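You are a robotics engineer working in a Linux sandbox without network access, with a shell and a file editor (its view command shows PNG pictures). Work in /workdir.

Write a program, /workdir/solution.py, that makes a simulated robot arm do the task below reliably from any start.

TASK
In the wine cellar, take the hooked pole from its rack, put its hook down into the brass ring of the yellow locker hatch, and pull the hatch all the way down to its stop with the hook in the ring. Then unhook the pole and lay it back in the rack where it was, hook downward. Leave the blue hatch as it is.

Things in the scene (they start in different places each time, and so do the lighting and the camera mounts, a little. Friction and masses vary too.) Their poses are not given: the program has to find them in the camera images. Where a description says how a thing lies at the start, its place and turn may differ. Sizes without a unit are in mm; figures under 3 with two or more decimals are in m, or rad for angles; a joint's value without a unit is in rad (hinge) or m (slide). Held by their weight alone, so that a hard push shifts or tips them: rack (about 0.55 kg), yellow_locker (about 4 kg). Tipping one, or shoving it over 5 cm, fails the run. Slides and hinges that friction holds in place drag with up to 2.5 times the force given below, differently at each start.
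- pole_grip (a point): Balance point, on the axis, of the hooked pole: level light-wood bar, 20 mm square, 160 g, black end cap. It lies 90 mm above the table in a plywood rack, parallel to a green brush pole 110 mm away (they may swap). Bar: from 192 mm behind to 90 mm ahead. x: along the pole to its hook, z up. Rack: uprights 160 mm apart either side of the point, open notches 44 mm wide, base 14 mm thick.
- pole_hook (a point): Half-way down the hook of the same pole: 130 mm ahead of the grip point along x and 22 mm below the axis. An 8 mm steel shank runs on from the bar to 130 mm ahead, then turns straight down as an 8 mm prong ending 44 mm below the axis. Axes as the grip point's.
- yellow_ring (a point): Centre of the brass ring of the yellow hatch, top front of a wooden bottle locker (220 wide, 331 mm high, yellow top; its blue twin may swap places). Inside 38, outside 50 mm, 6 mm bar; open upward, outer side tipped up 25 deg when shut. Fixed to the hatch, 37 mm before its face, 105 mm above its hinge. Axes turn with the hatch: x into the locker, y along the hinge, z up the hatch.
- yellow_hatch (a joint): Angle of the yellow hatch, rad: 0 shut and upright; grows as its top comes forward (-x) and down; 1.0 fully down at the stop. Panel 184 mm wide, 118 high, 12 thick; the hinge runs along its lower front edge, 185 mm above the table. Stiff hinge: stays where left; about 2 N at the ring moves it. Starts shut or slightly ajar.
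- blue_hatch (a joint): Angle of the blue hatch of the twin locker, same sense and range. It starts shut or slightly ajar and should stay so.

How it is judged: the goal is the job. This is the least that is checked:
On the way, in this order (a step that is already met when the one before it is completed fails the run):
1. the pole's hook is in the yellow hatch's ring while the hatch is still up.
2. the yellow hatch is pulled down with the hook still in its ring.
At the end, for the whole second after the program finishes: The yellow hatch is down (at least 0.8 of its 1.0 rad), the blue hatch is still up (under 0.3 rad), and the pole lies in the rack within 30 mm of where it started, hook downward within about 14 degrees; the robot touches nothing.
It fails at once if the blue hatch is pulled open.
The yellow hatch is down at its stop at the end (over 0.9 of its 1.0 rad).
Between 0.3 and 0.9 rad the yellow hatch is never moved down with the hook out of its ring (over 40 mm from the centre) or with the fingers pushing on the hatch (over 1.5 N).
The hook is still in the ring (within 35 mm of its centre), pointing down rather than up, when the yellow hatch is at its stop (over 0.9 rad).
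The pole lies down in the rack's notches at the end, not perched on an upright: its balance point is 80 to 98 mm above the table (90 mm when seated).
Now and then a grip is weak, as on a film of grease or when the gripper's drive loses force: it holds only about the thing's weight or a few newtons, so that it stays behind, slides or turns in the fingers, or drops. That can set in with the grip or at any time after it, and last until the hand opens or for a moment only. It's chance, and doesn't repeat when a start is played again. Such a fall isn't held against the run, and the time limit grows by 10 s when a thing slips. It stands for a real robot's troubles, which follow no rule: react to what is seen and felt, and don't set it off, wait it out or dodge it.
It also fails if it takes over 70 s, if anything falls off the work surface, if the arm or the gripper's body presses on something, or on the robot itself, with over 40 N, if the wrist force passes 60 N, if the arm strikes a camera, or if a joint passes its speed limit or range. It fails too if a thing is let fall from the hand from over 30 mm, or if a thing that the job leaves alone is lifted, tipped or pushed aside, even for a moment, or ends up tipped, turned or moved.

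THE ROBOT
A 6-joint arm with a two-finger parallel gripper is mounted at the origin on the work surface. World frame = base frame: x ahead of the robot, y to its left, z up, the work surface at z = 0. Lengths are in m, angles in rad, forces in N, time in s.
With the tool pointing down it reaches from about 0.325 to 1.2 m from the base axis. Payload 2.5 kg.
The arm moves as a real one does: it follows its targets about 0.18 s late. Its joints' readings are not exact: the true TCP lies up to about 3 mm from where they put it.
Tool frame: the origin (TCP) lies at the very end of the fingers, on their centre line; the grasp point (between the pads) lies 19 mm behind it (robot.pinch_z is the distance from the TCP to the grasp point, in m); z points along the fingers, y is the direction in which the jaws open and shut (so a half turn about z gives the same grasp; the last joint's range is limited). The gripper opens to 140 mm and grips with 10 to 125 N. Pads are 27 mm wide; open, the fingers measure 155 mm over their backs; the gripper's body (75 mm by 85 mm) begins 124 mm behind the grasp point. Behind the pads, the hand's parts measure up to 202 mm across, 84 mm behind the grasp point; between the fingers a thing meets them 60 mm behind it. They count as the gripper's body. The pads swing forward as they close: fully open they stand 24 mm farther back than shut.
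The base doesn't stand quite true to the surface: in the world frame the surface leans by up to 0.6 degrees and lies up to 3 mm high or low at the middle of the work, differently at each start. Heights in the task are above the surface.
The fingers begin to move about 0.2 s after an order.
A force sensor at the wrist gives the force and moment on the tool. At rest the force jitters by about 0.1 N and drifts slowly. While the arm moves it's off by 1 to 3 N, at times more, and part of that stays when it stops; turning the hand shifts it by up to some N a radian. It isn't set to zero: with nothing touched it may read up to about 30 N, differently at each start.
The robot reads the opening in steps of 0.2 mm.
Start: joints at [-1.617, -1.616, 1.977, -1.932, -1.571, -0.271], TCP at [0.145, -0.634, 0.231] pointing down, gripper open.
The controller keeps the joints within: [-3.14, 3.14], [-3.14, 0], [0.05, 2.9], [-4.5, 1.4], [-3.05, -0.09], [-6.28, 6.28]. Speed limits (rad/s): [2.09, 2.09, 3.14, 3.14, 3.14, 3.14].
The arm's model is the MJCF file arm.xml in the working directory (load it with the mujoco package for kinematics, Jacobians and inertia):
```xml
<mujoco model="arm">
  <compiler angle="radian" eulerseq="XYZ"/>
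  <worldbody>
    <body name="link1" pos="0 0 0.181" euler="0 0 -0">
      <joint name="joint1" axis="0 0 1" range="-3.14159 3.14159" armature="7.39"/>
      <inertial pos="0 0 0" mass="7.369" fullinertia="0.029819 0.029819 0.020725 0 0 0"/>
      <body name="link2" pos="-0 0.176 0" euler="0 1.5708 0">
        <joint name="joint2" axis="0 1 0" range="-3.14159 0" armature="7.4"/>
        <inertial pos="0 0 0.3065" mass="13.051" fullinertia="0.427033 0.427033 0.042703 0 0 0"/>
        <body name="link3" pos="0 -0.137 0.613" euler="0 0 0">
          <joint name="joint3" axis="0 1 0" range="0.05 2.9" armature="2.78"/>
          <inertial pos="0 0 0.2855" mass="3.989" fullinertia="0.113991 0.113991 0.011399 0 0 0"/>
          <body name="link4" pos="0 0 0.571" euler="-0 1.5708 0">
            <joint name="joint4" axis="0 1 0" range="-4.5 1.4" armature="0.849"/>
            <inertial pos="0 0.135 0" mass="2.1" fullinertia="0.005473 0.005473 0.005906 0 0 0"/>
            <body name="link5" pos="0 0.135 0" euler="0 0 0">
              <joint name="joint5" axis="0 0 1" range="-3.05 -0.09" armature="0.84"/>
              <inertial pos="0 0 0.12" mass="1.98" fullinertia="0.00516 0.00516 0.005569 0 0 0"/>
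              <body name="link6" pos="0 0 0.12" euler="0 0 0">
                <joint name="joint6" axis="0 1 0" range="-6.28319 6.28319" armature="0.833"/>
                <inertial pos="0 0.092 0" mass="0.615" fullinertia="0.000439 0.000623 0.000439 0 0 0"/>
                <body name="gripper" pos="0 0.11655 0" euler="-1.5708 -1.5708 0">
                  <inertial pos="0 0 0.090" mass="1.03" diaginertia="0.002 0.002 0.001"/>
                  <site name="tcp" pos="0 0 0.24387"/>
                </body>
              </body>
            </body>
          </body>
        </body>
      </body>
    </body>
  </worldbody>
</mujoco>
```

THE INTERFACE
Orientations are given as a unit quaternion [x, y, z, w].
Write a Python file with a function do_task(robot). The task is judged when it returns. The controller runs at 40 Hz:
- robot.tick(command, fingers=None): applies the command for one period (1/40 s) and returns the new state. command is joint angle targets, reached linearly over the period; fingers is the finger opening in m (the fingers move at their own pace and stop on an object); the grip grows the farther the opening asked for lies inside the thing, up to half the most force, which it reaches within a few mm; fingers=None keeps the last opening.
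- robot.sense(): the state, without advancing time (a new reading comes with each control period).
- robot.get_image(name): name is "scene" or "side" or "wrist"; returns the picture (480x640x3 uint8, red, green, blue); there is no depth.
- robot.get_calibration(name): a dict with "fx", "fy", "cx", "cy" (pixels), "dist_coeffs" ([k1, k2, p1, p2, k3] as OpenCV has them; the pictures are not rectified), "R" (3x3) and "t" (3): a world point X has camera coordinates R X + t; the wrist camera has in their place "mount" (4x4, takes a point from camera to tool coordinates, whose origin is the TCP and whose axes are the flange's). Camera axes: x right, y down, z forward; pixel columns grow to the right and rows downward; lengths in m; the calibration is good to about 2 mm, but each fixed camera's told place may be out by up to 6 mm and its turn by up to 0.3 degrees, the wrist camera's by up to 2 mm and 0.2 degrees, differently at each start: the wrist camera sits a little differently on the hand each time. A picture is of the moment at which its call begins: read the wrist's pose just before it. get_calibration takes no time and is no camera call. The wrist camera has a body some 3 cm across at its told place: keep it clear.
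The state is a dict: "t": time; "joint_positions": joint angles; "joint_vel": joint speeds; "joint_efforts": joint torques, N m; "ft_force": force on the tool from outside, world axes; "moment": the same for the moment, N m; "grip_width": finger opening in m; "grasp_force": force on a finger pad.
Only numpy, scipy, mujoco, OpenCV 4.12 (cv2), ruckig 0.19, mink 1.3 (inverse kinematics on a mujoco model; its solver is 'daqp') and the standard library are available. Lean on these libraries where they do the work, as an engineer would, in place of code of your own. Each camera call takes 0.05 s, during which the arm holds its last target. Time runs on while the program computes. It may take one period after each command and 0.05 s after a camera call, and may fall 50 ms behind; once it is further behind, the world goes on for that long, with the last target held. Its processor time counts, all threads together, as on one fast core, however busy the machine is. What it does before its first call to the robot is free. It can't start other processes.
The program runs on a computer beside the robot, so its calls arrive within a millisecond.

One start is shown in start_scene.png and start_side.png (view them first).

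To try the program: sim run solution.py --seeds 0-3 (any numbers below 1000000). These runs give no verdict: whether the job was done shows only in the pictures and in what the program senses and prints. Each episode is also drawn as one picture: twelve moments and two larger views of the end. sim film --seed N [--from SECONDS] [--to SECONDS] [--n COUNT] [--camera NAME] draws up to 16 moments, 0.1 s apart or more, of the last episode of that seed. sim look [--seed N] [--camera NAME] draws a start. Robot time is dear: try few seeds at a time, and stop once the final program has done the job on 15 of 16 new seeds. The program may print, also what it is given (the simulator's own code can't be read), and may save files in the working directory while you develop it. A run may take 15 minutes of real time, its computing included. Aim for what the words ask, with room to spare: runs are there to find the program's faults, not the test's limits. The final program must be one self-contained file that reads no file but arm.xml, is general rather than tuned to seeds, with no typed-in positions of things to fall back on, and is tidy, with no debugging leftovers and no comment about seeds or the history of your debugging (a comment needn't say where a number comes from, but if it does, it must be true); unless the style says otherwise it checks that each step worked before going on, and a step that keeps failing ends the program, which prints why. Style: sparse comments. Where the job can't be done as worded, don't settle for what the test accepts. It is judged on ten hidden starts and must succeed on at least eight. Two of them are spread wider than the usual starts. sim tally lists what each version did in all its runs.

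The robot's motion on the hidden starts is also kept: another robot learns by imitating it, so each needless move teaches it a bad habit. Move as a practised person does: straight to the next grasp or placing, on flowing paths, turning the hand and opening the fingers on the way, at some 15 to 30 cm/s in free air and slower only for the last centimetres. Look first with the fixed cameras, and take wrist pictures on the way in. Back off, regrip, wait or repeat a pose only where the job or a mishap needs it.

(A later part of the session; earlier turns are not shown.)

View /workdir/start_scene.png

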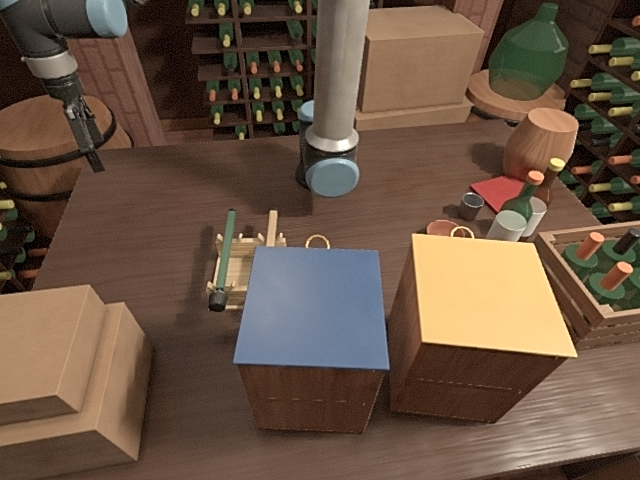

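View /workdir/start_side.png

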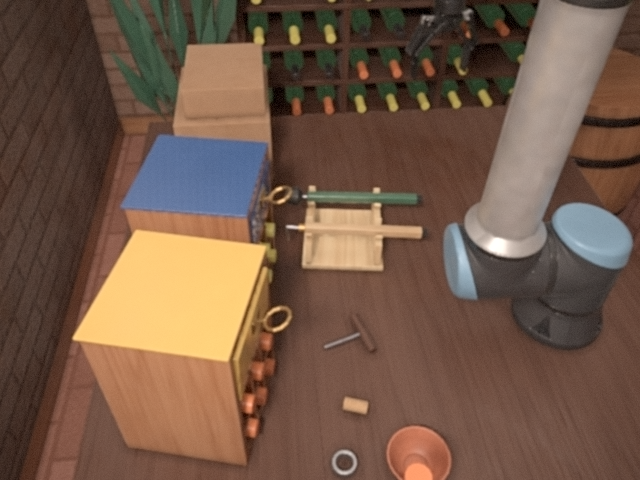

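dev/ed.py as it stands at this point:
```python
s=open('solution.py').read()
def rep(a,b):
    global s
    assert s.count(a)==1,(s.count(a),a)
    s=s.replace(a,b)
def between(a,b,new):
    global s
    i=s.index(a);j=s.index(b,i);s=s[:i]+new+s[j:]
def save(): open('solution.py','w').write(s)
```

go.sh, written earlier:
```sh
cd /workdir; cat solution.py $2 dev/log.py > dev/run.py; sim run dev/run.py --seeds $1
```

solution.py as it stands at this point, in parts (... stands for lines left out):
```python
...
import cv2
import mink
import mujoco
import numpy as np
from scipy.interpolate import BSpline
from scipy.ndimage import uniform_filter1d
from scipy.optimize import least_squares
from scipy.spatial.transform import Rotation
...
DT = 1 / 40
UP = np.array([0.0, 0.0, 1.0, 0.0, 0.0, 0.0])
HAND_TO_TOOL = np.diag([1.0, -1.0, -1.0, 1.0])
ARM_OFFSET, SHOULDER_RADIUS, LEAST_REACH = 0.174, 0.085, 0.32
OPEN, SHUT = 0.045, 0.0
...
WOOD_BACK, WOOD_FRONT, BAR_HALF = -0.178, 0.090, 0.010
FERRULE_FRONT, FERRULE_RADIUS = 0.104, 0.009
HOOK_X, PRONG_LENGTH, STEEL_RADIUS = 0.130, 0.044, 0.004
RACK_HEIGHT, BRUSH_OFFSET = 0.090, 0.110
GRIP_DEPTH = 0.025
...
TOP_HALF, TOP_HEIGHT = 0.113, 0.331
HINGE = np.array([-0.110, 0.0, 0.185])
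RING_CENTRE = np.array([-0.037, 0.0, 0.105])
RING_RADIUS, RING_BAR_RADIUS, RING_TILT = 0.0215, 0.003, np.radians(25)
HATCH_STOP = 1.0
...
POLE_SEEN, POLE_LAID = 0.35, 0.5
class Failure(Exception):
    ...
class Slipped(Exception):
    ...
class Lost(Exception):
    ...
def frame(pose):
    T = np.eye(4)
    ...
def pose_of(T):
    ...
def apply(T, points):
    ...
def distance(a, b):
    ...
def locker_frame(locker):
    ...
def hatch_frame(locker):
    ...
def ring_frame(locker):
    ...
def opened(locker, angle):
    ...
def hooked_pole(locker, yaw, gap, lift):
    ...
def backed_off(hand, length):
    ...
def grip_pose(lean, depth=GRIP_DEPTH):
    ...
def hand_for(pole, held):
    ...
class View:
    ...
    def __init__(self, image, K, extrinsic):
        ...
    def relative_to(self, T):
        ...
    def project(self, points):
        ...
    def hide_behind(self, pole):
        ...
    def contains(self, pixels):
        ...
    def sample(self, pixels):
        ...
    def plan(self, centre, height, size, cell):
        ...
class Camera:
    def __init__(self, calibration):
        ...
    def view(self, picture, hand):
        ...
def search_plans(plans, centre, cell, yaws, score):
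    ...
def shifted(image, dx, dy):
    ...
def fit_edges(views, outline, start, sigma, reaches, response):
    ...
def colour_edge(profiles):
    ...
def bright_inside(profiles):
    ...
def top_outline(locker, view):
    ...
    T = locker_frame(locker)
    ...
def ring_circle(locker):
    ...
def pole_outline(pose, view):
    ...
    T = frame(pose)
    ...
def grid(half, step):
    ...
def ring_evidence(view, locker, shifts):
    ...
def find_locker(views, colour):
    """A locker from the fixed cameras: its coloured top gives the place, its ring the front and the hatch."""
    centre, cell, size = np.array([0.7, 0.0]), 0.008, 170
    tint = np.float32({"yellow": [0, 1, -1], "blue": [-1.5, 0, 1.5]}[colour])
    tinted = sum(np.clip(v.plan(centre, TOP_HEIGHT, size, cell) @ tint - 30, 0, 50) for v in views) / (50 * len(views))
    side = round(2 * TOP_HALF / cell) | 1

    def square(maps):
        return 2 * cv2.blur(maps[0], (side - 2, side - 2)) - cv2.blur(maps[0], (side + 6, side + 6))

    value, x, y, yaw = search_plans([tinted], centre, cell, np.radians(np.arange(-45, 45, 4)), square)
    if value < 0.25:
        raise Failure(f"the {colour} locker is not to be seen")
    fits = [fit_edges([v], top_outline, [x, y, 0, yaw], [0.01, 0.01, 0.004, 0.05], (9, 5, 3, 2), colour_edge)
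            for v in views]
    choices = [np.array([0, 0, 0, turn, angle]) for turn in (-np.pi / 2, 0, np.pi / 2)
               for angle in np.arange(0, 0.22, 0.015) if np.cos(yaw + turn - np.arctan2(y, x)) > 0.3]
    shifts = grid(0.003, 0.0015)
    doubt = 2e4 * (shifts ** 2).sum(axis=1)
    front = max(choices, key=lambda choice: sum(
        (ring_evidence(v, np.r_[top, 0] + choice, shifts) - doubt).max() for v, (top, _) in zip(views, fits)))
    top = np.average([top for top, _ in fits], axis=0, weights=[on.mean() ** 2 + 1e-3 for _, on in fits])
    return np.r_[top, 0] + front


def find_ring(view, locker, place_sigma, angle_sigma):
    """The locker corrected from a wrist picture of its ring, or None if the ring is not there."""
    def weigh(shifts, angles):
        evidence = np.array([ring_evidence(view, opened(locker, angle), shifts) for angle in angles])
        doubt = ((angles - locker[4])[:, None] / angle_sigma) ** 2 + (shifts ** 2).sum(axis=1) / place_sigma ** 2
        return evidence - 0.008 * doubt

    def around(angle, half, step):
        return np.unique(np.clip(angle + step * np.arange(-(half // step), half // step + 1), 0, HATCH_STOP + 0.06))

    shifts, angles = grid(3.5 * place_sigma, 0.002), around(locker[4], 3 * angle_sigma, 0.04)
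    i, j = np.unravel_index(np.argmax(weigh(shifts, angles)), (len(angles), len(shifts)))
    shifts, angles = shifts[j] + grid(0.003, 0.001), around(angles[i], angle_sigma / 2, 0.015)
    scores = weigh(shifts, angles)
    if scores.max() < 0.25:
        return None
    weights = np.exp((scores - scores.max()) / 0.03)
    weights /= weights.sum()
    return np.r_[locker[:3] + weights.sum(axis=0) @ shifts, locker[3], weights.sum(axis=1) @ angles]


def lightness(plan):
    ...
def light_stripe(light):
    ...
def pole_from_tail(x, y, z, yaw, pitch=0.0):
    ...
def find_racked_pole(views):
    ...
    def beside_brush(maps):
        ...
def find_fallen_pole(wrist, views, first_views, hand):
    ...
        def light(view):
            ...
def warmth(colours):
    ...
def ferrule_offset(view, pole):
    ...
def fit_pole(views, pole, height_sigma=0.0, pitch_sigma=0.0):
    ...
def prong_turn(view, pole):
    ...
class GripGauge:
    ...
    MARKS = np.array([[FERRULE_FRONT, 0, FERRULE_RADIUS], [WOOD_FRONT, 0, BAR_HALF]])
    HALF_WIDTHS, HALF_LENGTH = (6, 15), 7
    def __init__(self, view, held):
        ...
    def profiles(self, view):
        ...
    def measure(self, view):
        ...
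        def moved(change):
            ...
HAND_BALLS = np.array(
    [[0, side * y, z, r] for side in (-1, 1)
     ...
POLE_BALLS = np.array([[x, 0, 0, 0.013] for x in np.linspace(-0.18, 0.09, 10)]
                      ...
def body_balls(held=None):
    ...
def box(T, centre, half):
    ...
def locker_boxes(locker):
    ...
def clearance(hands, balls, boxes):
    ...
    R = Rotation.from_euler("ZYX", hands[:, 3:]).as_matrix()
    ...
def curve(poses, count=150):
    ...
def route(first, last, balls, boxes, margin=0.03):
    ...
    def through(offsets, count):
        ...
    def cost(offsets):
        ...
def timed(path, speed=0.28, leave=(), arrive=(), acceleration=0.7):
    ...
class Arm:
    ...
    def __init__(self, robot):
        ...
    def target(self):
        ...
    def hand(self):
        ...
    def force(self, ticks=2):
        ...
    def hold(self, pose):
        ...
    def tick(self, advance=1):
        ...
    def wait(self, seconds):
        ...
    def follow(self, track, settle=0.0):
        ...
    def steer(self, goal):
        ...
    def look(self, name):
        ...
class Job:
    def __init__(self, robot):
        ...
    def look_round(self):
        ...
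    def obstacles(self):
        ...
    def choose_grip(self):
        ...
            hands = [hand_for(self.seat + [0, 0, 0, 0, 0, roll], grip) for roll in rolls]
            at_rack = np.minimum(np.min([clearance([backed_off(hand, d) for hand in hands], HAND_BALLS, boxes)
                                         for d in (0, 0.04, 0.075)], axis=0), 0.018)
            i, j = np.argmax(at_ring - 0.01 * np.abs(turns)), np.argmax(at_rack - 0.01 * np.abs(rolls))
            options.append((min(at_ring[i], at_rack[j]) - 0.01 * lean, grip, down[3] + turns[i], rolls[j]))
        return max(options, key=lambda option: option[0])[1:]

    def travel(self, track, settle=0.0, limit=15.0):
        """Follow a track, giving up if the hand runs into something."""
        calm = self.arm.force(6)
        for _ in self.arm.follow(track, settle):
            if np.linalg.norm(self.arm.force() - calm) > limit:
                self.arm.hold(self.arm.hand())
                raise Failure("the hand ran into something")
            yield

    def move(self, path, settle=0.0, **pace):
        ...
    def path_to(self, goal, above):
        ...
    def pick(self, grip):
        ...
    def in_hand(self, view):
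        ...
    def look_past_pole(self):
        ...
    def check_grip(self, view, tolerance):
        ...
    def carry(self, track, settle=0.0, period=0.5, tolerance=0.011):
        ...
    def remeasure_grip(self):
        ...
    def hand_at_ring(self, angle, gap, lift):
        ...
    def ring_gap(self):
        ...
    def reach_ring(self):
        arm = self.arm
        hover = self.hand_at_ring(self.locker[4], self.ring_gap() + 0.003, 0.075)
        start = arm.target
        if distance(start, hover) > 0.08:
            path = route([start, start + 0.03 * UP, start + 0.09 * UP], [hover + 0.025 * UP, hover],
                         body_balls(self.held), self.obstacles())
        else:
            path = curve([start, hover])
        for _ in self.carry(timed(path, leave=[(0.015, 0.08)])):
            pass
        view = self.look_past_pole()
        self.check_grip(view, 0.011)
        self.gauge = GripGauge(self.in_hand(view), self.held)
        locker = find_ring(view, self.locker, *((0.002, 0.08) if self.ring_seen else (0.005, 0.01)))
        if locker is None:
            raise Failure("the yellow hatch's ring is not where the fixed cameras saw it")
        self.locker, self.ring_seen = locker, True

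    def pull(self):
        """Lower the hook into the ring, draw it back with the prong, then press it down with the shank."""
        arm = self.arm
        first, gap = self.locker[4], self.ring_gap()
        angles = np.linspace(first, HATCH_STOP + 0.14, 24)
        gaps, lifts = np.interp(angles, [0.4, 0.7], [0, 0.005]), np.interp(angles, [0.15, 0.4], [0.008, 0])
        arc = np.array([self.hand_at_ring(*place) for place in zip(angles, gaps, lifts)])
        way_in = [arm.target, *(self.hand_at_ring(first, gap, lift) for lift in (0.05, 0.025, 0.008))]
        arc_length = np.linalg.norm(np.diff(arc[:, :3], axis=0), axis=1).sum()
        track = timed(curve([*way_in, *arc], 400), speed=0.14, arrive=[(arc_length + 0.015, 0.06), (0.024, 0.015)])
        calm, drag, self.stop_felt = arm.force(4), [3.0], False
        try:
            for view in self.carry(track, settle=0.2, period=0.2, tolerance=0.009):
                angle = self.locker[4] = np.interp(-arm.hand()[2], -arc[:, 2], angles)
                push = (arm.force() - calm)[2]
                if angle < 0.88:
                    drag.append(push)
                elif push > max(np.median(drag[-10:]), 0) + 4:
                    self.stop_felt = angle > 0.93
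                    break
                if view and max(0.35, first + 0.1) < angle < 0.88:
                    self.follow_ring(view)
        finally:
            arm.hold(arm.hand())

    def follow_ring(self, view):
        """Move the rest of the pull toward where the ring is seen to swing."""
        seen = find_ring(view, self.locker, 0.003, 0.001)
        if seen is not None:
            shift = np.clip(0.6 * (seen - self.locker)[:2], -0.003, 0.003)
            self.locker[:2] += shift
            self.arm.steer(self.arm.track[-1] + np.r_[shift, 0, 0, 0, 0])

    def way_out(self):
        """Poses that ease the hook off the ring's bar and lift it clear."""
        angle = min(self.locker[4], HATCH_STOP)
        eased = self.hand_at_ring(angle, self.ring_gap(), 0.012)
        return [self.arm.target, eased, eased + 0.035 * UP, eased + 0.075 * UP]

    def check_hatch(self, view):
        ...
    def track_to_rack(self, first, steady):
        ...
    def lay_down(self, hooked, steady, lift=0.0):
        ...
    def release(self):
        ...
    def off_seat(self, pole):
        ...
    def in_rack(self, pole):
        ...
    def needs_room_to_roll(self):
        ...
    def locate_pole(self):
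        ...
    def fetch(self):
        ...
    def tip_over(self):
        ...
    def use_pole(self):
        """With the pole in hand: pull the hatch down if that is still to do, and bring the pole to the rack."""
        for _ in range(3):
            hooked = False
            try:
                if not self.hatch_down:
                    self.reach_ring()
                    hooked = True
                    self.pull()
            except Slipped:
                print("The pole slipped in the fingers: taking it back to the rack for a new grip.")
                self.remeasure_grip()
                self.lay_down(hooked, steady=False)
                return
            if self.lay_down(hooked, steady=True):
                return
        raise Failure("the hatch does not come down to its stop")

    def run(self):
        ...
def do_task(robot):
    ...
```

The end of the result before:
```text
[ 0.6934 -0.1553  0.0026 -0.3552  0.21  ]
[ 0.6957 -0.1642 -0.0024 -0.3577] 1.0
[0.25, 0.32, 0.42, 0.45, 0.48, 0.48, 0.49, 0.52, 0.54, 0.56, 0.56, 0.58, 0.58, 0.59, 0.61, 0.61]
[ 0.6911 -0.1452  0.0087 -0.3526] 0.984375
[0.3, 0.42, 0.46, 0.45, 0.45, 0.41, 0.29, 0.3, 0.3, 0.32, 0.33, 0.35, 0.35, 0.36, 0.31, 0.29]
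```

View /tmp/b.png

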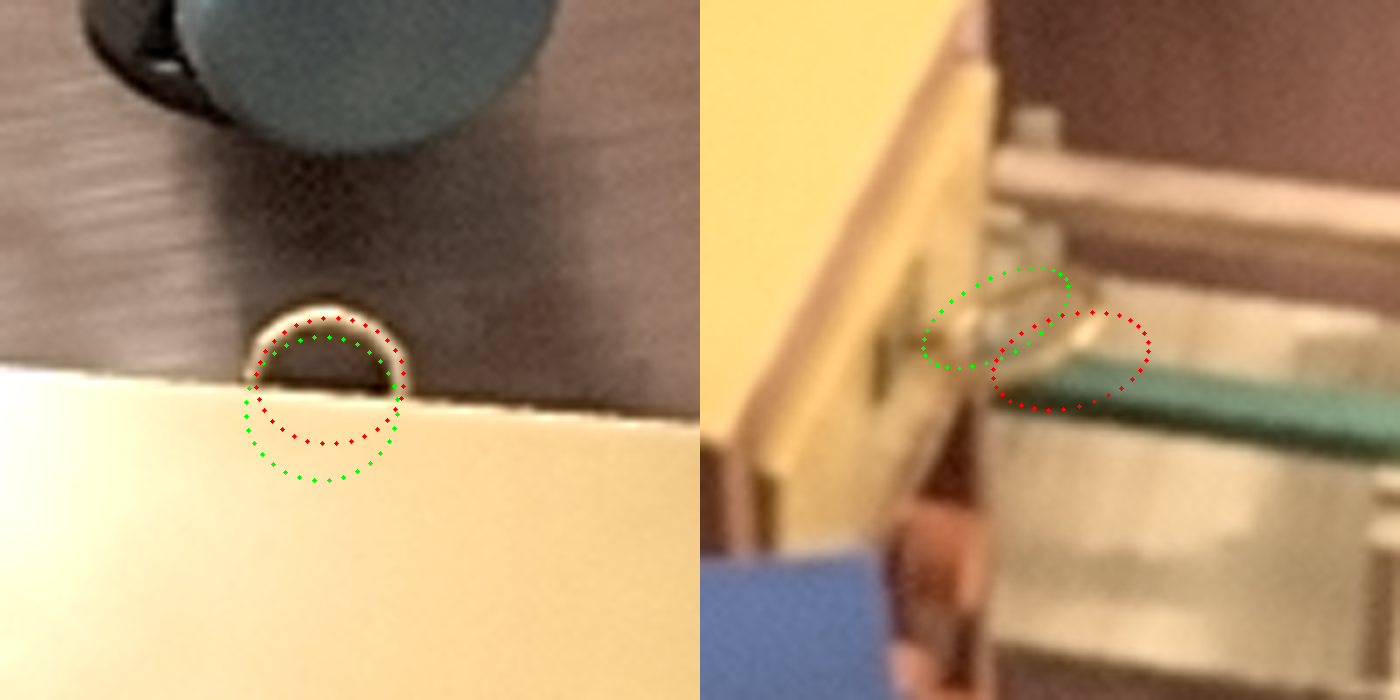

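```bash
cd /workdir; cat dev/with_prints.py dev/log.py > dev/run.py; sim run dev/run.py --seeds 102 2>&1 | cut -c1-200; cat > /tmp/r2.py <<'E'
import sys,pickle,numpy as np,mujoco,mink,cv2,glob
sys.path.insert(0,'/workdir'); import solution as S
np.set_printoptions(precision=3,suppress=True,linewidth=200)
m=mujoco.MjModel.from_xml_path('arm.xml'); C=mink.Configuration(m)
def hand(s):
    C.update(np.array(s['joint_positions'])); return S.pose_of(C.get_transform_frame_to_world('tcp','site').as_matrix()@S.HAND_TO_TOOL)
for f in sorted(glob.glob('data/log_*.pkl')):
    d=pickle.load(open(f,'rb')); cams={n:S.Camera(c) for n,c in d['cal'].items()}
    V=[(n,s,cams[n].view(im,hand(s))) for n,s,im in d['I']]
    vs=[V[0][2],V[1][2]]
    L=S.find_locker(vs,'yellow'); held=S.grip_pose(0); R=S.locker_frame(L)[:3,:3]
    rows=[];first=None
    for n,s,v in V:
        if n!='wrist' or not .015<s['grip_width']<.022: continue
        h=hand(s); hook=S.apply(S.frame(h)@S.frame(held),[.13,0,0])
        if abs(h[4])>.05: break
        v.hide_behind(S.frame(h)@S.frame(held))
        A=np.linspace(0,1.1,111); P=np.array([S.apply(S.frame(S.hooked_pole(S.opened(L,a),L[3],0.003,0)),[.13,0,0]) for a in A])
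        a=np.interp(-hook[2],-P[:,2],A)
        if np.linalg.norm((hook-P[int(L[4]*100)])[:2])<.03 and .03<hook[2]-P[int(L[4]*100),2]<.09 and not rows: first=v
        if .55<a<.9 and np.linalg.norm(hook-P[int(a*100)])<.025 and first is not None:
            r=S.find_ring(v,S.opened(L,a),.006,.001)
            if r is not None: rows.append((r-L)[:3])
        if a>.95 and rows: break
    if not rows: print(f,'-',L); continue
    sh=np.median(rows,0); L2=L+np.r_[sh,0,0]
    r=S.find_ring(first,L2,.0006,.1)
    print(f[9:15],'fixed angle %.3f'%L[4],'true~%.3f'%(r[4] if r is not None else -1),'place err',(sh@R*1e3).round(1),len(rows))
    for v in vs:
        top,on=S.fit_edges([v],S.top_outline,L[:4],[.01,.01,.004,.05],(9,5,3,2),S.colour_edge)
        print('    ',np.array([S.ring_evidence(v,np.r_[top,a],S.grid(.003,.0015)).max() for a in np.arange(0,.26,.02)]).round(2))
E
python /tmp/r2.py
```

```text
seed 102: ran (17.19 s, 0.27 s of it while the program computed)
  peaks (forces smoothed over 0.04 s; joint_speed as a share of its limit): {'wrist_N': 12.06, 'joint_speed': 0.41}
  printed:
    pole score 2.0519981384277344
    refine [ 0.0036  0.0008 -0.0031 -0.0112  0.      0.    ] 0.7571428571428571
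    refine [-0.     -0.0009 -0.0001  0.0012  0.      0.    ] 0.725
    held [-0.0002  0.0005  0.0245 -0.      0.0003  0.    ] [-0.0002  0.      0.0245 -0.      0.0003  0.    ] 0.018128 61.826101541519165
      6.62 [-0.  -0.1] 1.45 61;  7.04 [-0.  -0.1] 1.39 61;ring [ 0.7603  0.2163  0.0004 -0.2107  0.12  ] [ 0.0025  0.0071  0.      0.     -0.    ]
    stop 1.0191986295866686 6.337370182794857 1.8765293627309285
    hatch [ 0.7573  0.218   0.0004 -0.2107  0.9828] [ 0.7575  0.2176  0.0004 -0.2107  1.0192]
      14.42 [-0.   0.7] 1.5 61;laid [ 0.0002  0.0001 -0.     -0.0007  0.      0.    ] 0.6785714285714286
    log d4ab72
seed 102 drawn, picture: /workdir/pics/film_46_102.png
1 run
21054c fixed angle 0.150 true~0.136 place err [-5.1 -5.8  0. ] 3
     [0.35 0.39 0.44 0.43 0.46 0.44 0.45 0.5  0.52 0.58 0.62 0.63 0.65]
     [0.33 0.33 0.36 0.35 0.43 0.73 0.79 0.8  0.78 0.76 0.48 0.21 0.21]
data/log_25225f.pkl - [ 0.676  0.152 -0.     0.207  0.03 ]
42e124 fixed angle 0.135 true~0.126 place err [-0.5 -0.7  0. ] 3
     [0.28 0.33 0.39 0.45 0.44 0.46 0.56 0.66 0.72 0.75 0.78 0.77 0.78]
     [0.28 0.25 0.26 0.26 0.3  0.44 0.43 0.43 0.43 0.25 0.25 0.17 0.14]
42e3a7 fixed angle 0.105 true~0.065 place err [-2.1 -1.3  0. ] 3
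     [0.43 0.46 0.56 0.66 0.65 0.63 0.59 0.59 0.43 0.43 0.39 0.35 0.27]
     [0.36 0.45 0.73 0.83 0.83 0.83 0.82 0.74 0.41 0.26 0.22 0.18 0.16]
4bbb81 fixed angle 0.210 true~0.088 place err [-2.5 -5.4  0. ] 3
     [0.25 0.32 0.42 0.45 0.48 0.48 0.49 0.52 0.54 0.56 0.56 0.58 0.58]
     [0.3  0.42 0.46 0.45 0.45 0.41 0.29 0.3  0.3  0.32 0.33 0.35 0.35]
86249a fixed angle 0.150 true~0.161 place err [1.2 4.4 0. ] 3
     [0.34 0.34 0.37 0.39 0.45 0.45 0.48 0.48 0.51 0.49 0.46 0.43 0.41]
     [0.13 0.17 0.21 0.25 0.27 0.37 0.73 0.81 0.81 0.8  0.81 0.75 0.42]
8f7ec0 fixed angle 0.030 true~0.010 place err [-4.  -2.3  0. ] 3
     [0.32 0.31 0.39 0.37 0.39 0.4  0.41 0.43 0.44 0.44 0.43 0.45 0.44]
     [0.64 0.72 0.7  0.66 0.5  0.24 0.14 0.12 0.1  0.07 0.07 0.09 0.14]
data/log_be6b25.pkl - [0.676 0.301 0.002 0.091 0.03 ]
data/log_d404d8.pkl - [ 0.656 -0.172  0.003  0.123  0.09 ]
d4ab72 fixed angle 0.120 true~0.113 place err [-0.6  8.1  0. ] 3
     [0.23 0.21 0.24 0.25 0.25 0.24 0.24 0.27 0.29 0.28 0.29 0.32 0.3 ]
     [0.28 0.33 0.36 0.46 0.84 0.86 0.85 0.86 0.82 0.46 0.25 0.2  0.16]
d52b83 fixed angle 0.075 true~0.383 place err [-1.8 -0.1  0. ] 3
     [0.32 0.38 0.37 0.37 0.45 0.52 0.57 0.61 0.61 0.62 0.63 0.64 0.64]
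     [0.26 0.27 0.5  0.58 0.58 0.58 0.5  0.15 0.11 0.1  0.09 0.12 0.12]
```

```bash
cd /workdir; python - <<'E'
import sys; sys.path.insert(0,'dev')
import ed
from ed import rep,between
between('''    choices = [np.array([0, 0, 0, turn, angle])''','''def find_ring(''','''    turns = [turn for turn in (-np.pi / 2, 0, np.pi / 2) if np.cos(yaw + turn - np.arctan2(y, x)) > 0.3]
    angles, shifts = np.arange(0, 0.22, 0.015), grid(0.003, 0.0015)
    doubt = 2e4 * (shifts ** 2).sum(axis=1)
    evidence = np.array([[[(ring_evidence(view, np.r_[top[:3], top[3] + turn, angle], shifts) - doubt).max()
                           for angle in angles] for view, (top, _) in zip(views, fits)] for turn in turns])
    front = np.argmax(evidence.sum(axis=1).max(axis=1))
    top = np.average([top for top, _ in fits], axis=0, weights=[on.mean() ** 2 + 1e-3 for _, on in fits])
    top[3] += turns[front]

    # Only a camera that sees the ring's swing from the side can tell the hatch's angle.
    swing = np.array([ring_frame(opened(top, angle))[:3, 3] for angle in (angles[0], angles[-1])])
    best_view = np.argmax([np.linalg.norm(np.diff(view.project(swing), axis=0)) for view in views])
    return opened(top, np.average(angles, weights=np.exp(evidence[front, best_view] / 0.05)))


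''')
rep("(0.002, 0.08) if self.ring_seen else (0.005, 0.01)","(0.002, 0.08) if self.ring_seen else (0.005, 0.025)")
rep("limit=15.0","limit=25.0")
rep('''                push = (arm.force() - calm)[2]
                if angle < 0.88:
                    drag.append(push)
                elif push > max(np.median(drag[-10:]), 0) + 4:
                    self.stop_felt = angle > 0.93
                    break
                if view and max(0.35, first + 0.1) < angle < 0.88:
                    self.follow_ring(view)
        finally:
            arm.hold(arm.hand())
''','''                force = arm.force() - calm
                if angle < 0.88:
                    drag.append(force[2])
                elif force[2] > max(np.median(drag[-10:]), 0) + 4:
                    self.stop_felt = angle > 0.93
                    break
                if np.linalg.norm(force) > 12:
                    break
                if view and max(0.35, first + 0.1) < angle < 0.88:
                    self.follow_ring(view, gain=0.7, most=0.004)
        finally:
            arm.hold(arm.hand())
        if not self.stop_felt and self.locker[4] > first + 0.2:
            self.follow_ring(self.look_past_pole(), gain=1.0, most=0.015)
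''')
rep('''    def follow_ring(self, view):''','''    def follow_ring(self, view, gain, most):''')
rep('''find_ring(view, self.locker, 0.003, 0.001)''','''find_ring(view, self.locker, 0.004, 0.001)''')
rep("np.clip(0.6 * (seen - self.locker)[:2], -0.003, 0.003)","np.clip(gain * (seen - self.locker)[:2], -most, most)")
rep('''            self.arm.steer(self.arm.track[-1] + np.r_[shift, 0, 0, 0, 0])''','''            if len(self.arm.track) > 1:
                self.arm.steer(self.arm.track[-1] + np.r_[shift, 0, 0, 0, 0])''')
rep('''            if self.lay_down(hooked, steady=True):
                return
''','''            if self.lay_down(hooked, steady=True):
                return
            print("The hatch stopped short: hooking it again.")
''')
ed.save()
E
python /tmp/r2.py | grep -v '^  '; ls data | head -50; ls dev
```

```text
21054c fixed angle 0.144 true~0.137 place err [-5.1 -5.8  0. ] 3
data/log_25225f.pkl - [ 0.676  0.152 -0.     0.207  0.025]
42e124 fixed angle 0.130 true~0.126 place err [-0.5 -0.7  0. ] 3
42e3a7 fixed angle 0.092 true~0.065 place err [-2.1 -1.3  0. ] 3
4bbb81 fixed angle 0.069 true~0.090 place err [-2.5 -5.4  0. ] 3
86249a fixed angle 0.170 true~0.161 place err [1.2 4.4 0. ] 3
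8f7ec0 fixed angle 0.034 true~0.010 place err [-4.  -2.3  0. ] 3
data/log_be6b25.pkl - [0.676 0.301 0.002 0.091 0.035]
data/log_d404d8.pkl - [ 0.656 -0.172  0.003  0.123  0.093]
d4ab72 fixed angle 0.112 true~0.113 place err [-0.6  8.1  0. ] 3
d52b83 fixed angle 0.074 true~0.382 place err [-1.8 -0.1  0. ] 3
cap_21054c.pkl
cap_25225f.pkl
cap_394a3b.pkl
cap_42e124.pkl
cap_42e3a7.pkl
cap_be6b25.pkl
cap_d404d8.pkl
log_21054c.pkl
log_25225f.pkl
log_42e124.pkl
log_42e3a7.pkl
log_4bbb81.pkl
log_86249a.pkl
log_8f7ec0.pkl
log_be6b25.pkl
log_d404d8.pkl
log_d4ab72.pkl
log_d52b83.pkl
cap.py
diff.py
ed.py
final1.py
go.sh
inj.py
ld.py
lib.py
log.py
m1.py
ortho.py
p1.py
p2.py
run.py
show.py
t1.py
t10.py
t11.py
t12.py
t13.py
t14.py
t2.py
t3.py
t4.py
t5.py
t6.py
t7.py
t8.py
t9.py
with_prints.py
```

```bash
cd /workdir; python - <<'E'
import sys; sys.path.insert(0,'dev')
import ed
from ed import rep,between
rep('''                    self.follow_ring(view, gain=0.7, most=0.004)''','''                    arm.steer(arm.track[-1] + self.follow_ring(view, gain=0.7, most=0.004))''')
between('''    def follow_ring(''','''    def way_out''','''    def follow_ring(self, view, gain, most):
        """Shift the locker toward where its ring is seen to swing; returns the same shift for the hand."""
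        shift = np.zeros(6)
        seen = find_ring(view, self.locker, 0.004, 0.001)
        if seen is not None:
            shift[:2] = np.clip(gain * (seen - self.locker)[:2], -most, most)
            self.locker[:2] += shift[:2]
        return shift

''')
ed.save()
E
cat > dev/bias.py <<'E'

np.set_printoptions(precision=4, suppress=True)
_rr, _fr, _pull, _ch = Job.reach_ring, Job.follow_ring, Job.pull, Job.check_hatch
def rr(self):
    first = not self.ring_seen
    _rr(self)
    self.noservo = first and self.locker[1] < 0
    if first:
        d = 0.16 if self.noservo else -0.1
        a = ring_frame(self.locker)[:2, 3]; self.locker[4] += d; self.locker[:2] += a - ring_frame(self.locker)[:2, 3]
    print('ring', self.locker)
def fr(self, view, gain, most):
    if self.noservo and gain < 1: return np.zeros(6)
    s = _fr(self, view, gain, most); print('shift', round(self.locker[4], 2), s[:2]); return s
def pl(self): _pull(self); print('pull end', self.locker, self.stop_felt, self.arm.state['t'])
def ch(self, v): r = _ch(self, v); print('hatch', r, self.locker); return r
Job.reach_ring, Job.follow_ring, Job.pull, Job.check_hatch = rr, fr, pl, ch
E
bash dev/go.sh 107,102 dev/bias.py 2>&1 | cut -c1-200
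```

```text
seed 107: ran (18.4 s, 0.15 s of it while the program computed)
  peaks (forces smoothed over 0.04 s; joint_speed as a share of its limit): {'wrist_N': 15.49, 'joint_speed': 0.27}
  printed:
    ring [ 0.704  -0.1647  0.0019 -0.3552  0.2289]
    shift 0.47 [-0.0119  0.0042]
    pull end [ 0.6921 -0.1605  0.0019 -0.3552  0.4679] False 7.875
    hatch False [ 0.6921 -0.1605  0.0019 -0.3552  0.4852]
    The hatch stopped short: hooking it again.
    ring [ 0.6922 -0.1601  0.0019 -0.3552  0.4778]
    shift 0.67 [-0.0014  0.0001]
    shift 0.79 [-0.0008  0.0002]
    pull end [ 0.69   -0.1599  0.0019 -0.3552  1.0432] True 12.175
    hatch True [ 0.69   -0.1599  0.0019 -0.3552  1.    ]
    Done: the yellow hatch is down and the pole is back in its rack.
    log 4bbb81
seed 102: ran (17.27 s, 0.09 s of it while the program computed)
  peaks (forces smoothed over 0.04 s; joint_speed as a share of its limit): {'wrist_N': 12.03, 'joint_speed': 0.41}
  printed:
    ring [ 0.7495  0.2186  0.0004 -0.2107  0.0123]
    shift 0.39 [0.0008 0.    ]
    shift 0.51 [ 0.0018 -0.    ]
    shift 0.64 [ 0.0026 -0.0002]
    shift 0.76 [ 0.0021 -0.0011]
    shift 0.88 [0.0004 0.0002]
    pull end [ 0.7572  0.2174  0.0004 -0.2107  1.0249] True 10.6417
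    hatch True [ 0.7572  0.2174  0.0004 -0.2107  0.9751]
    Done: the yellow hatch is down and the pole is back in its rack.
    log d4ab72
seed 102 drawn, picture: /workdir/pics/film_48_102.png
seed 107 drawn, picture: /workdir/pics/film_48_107.png
2 run
```

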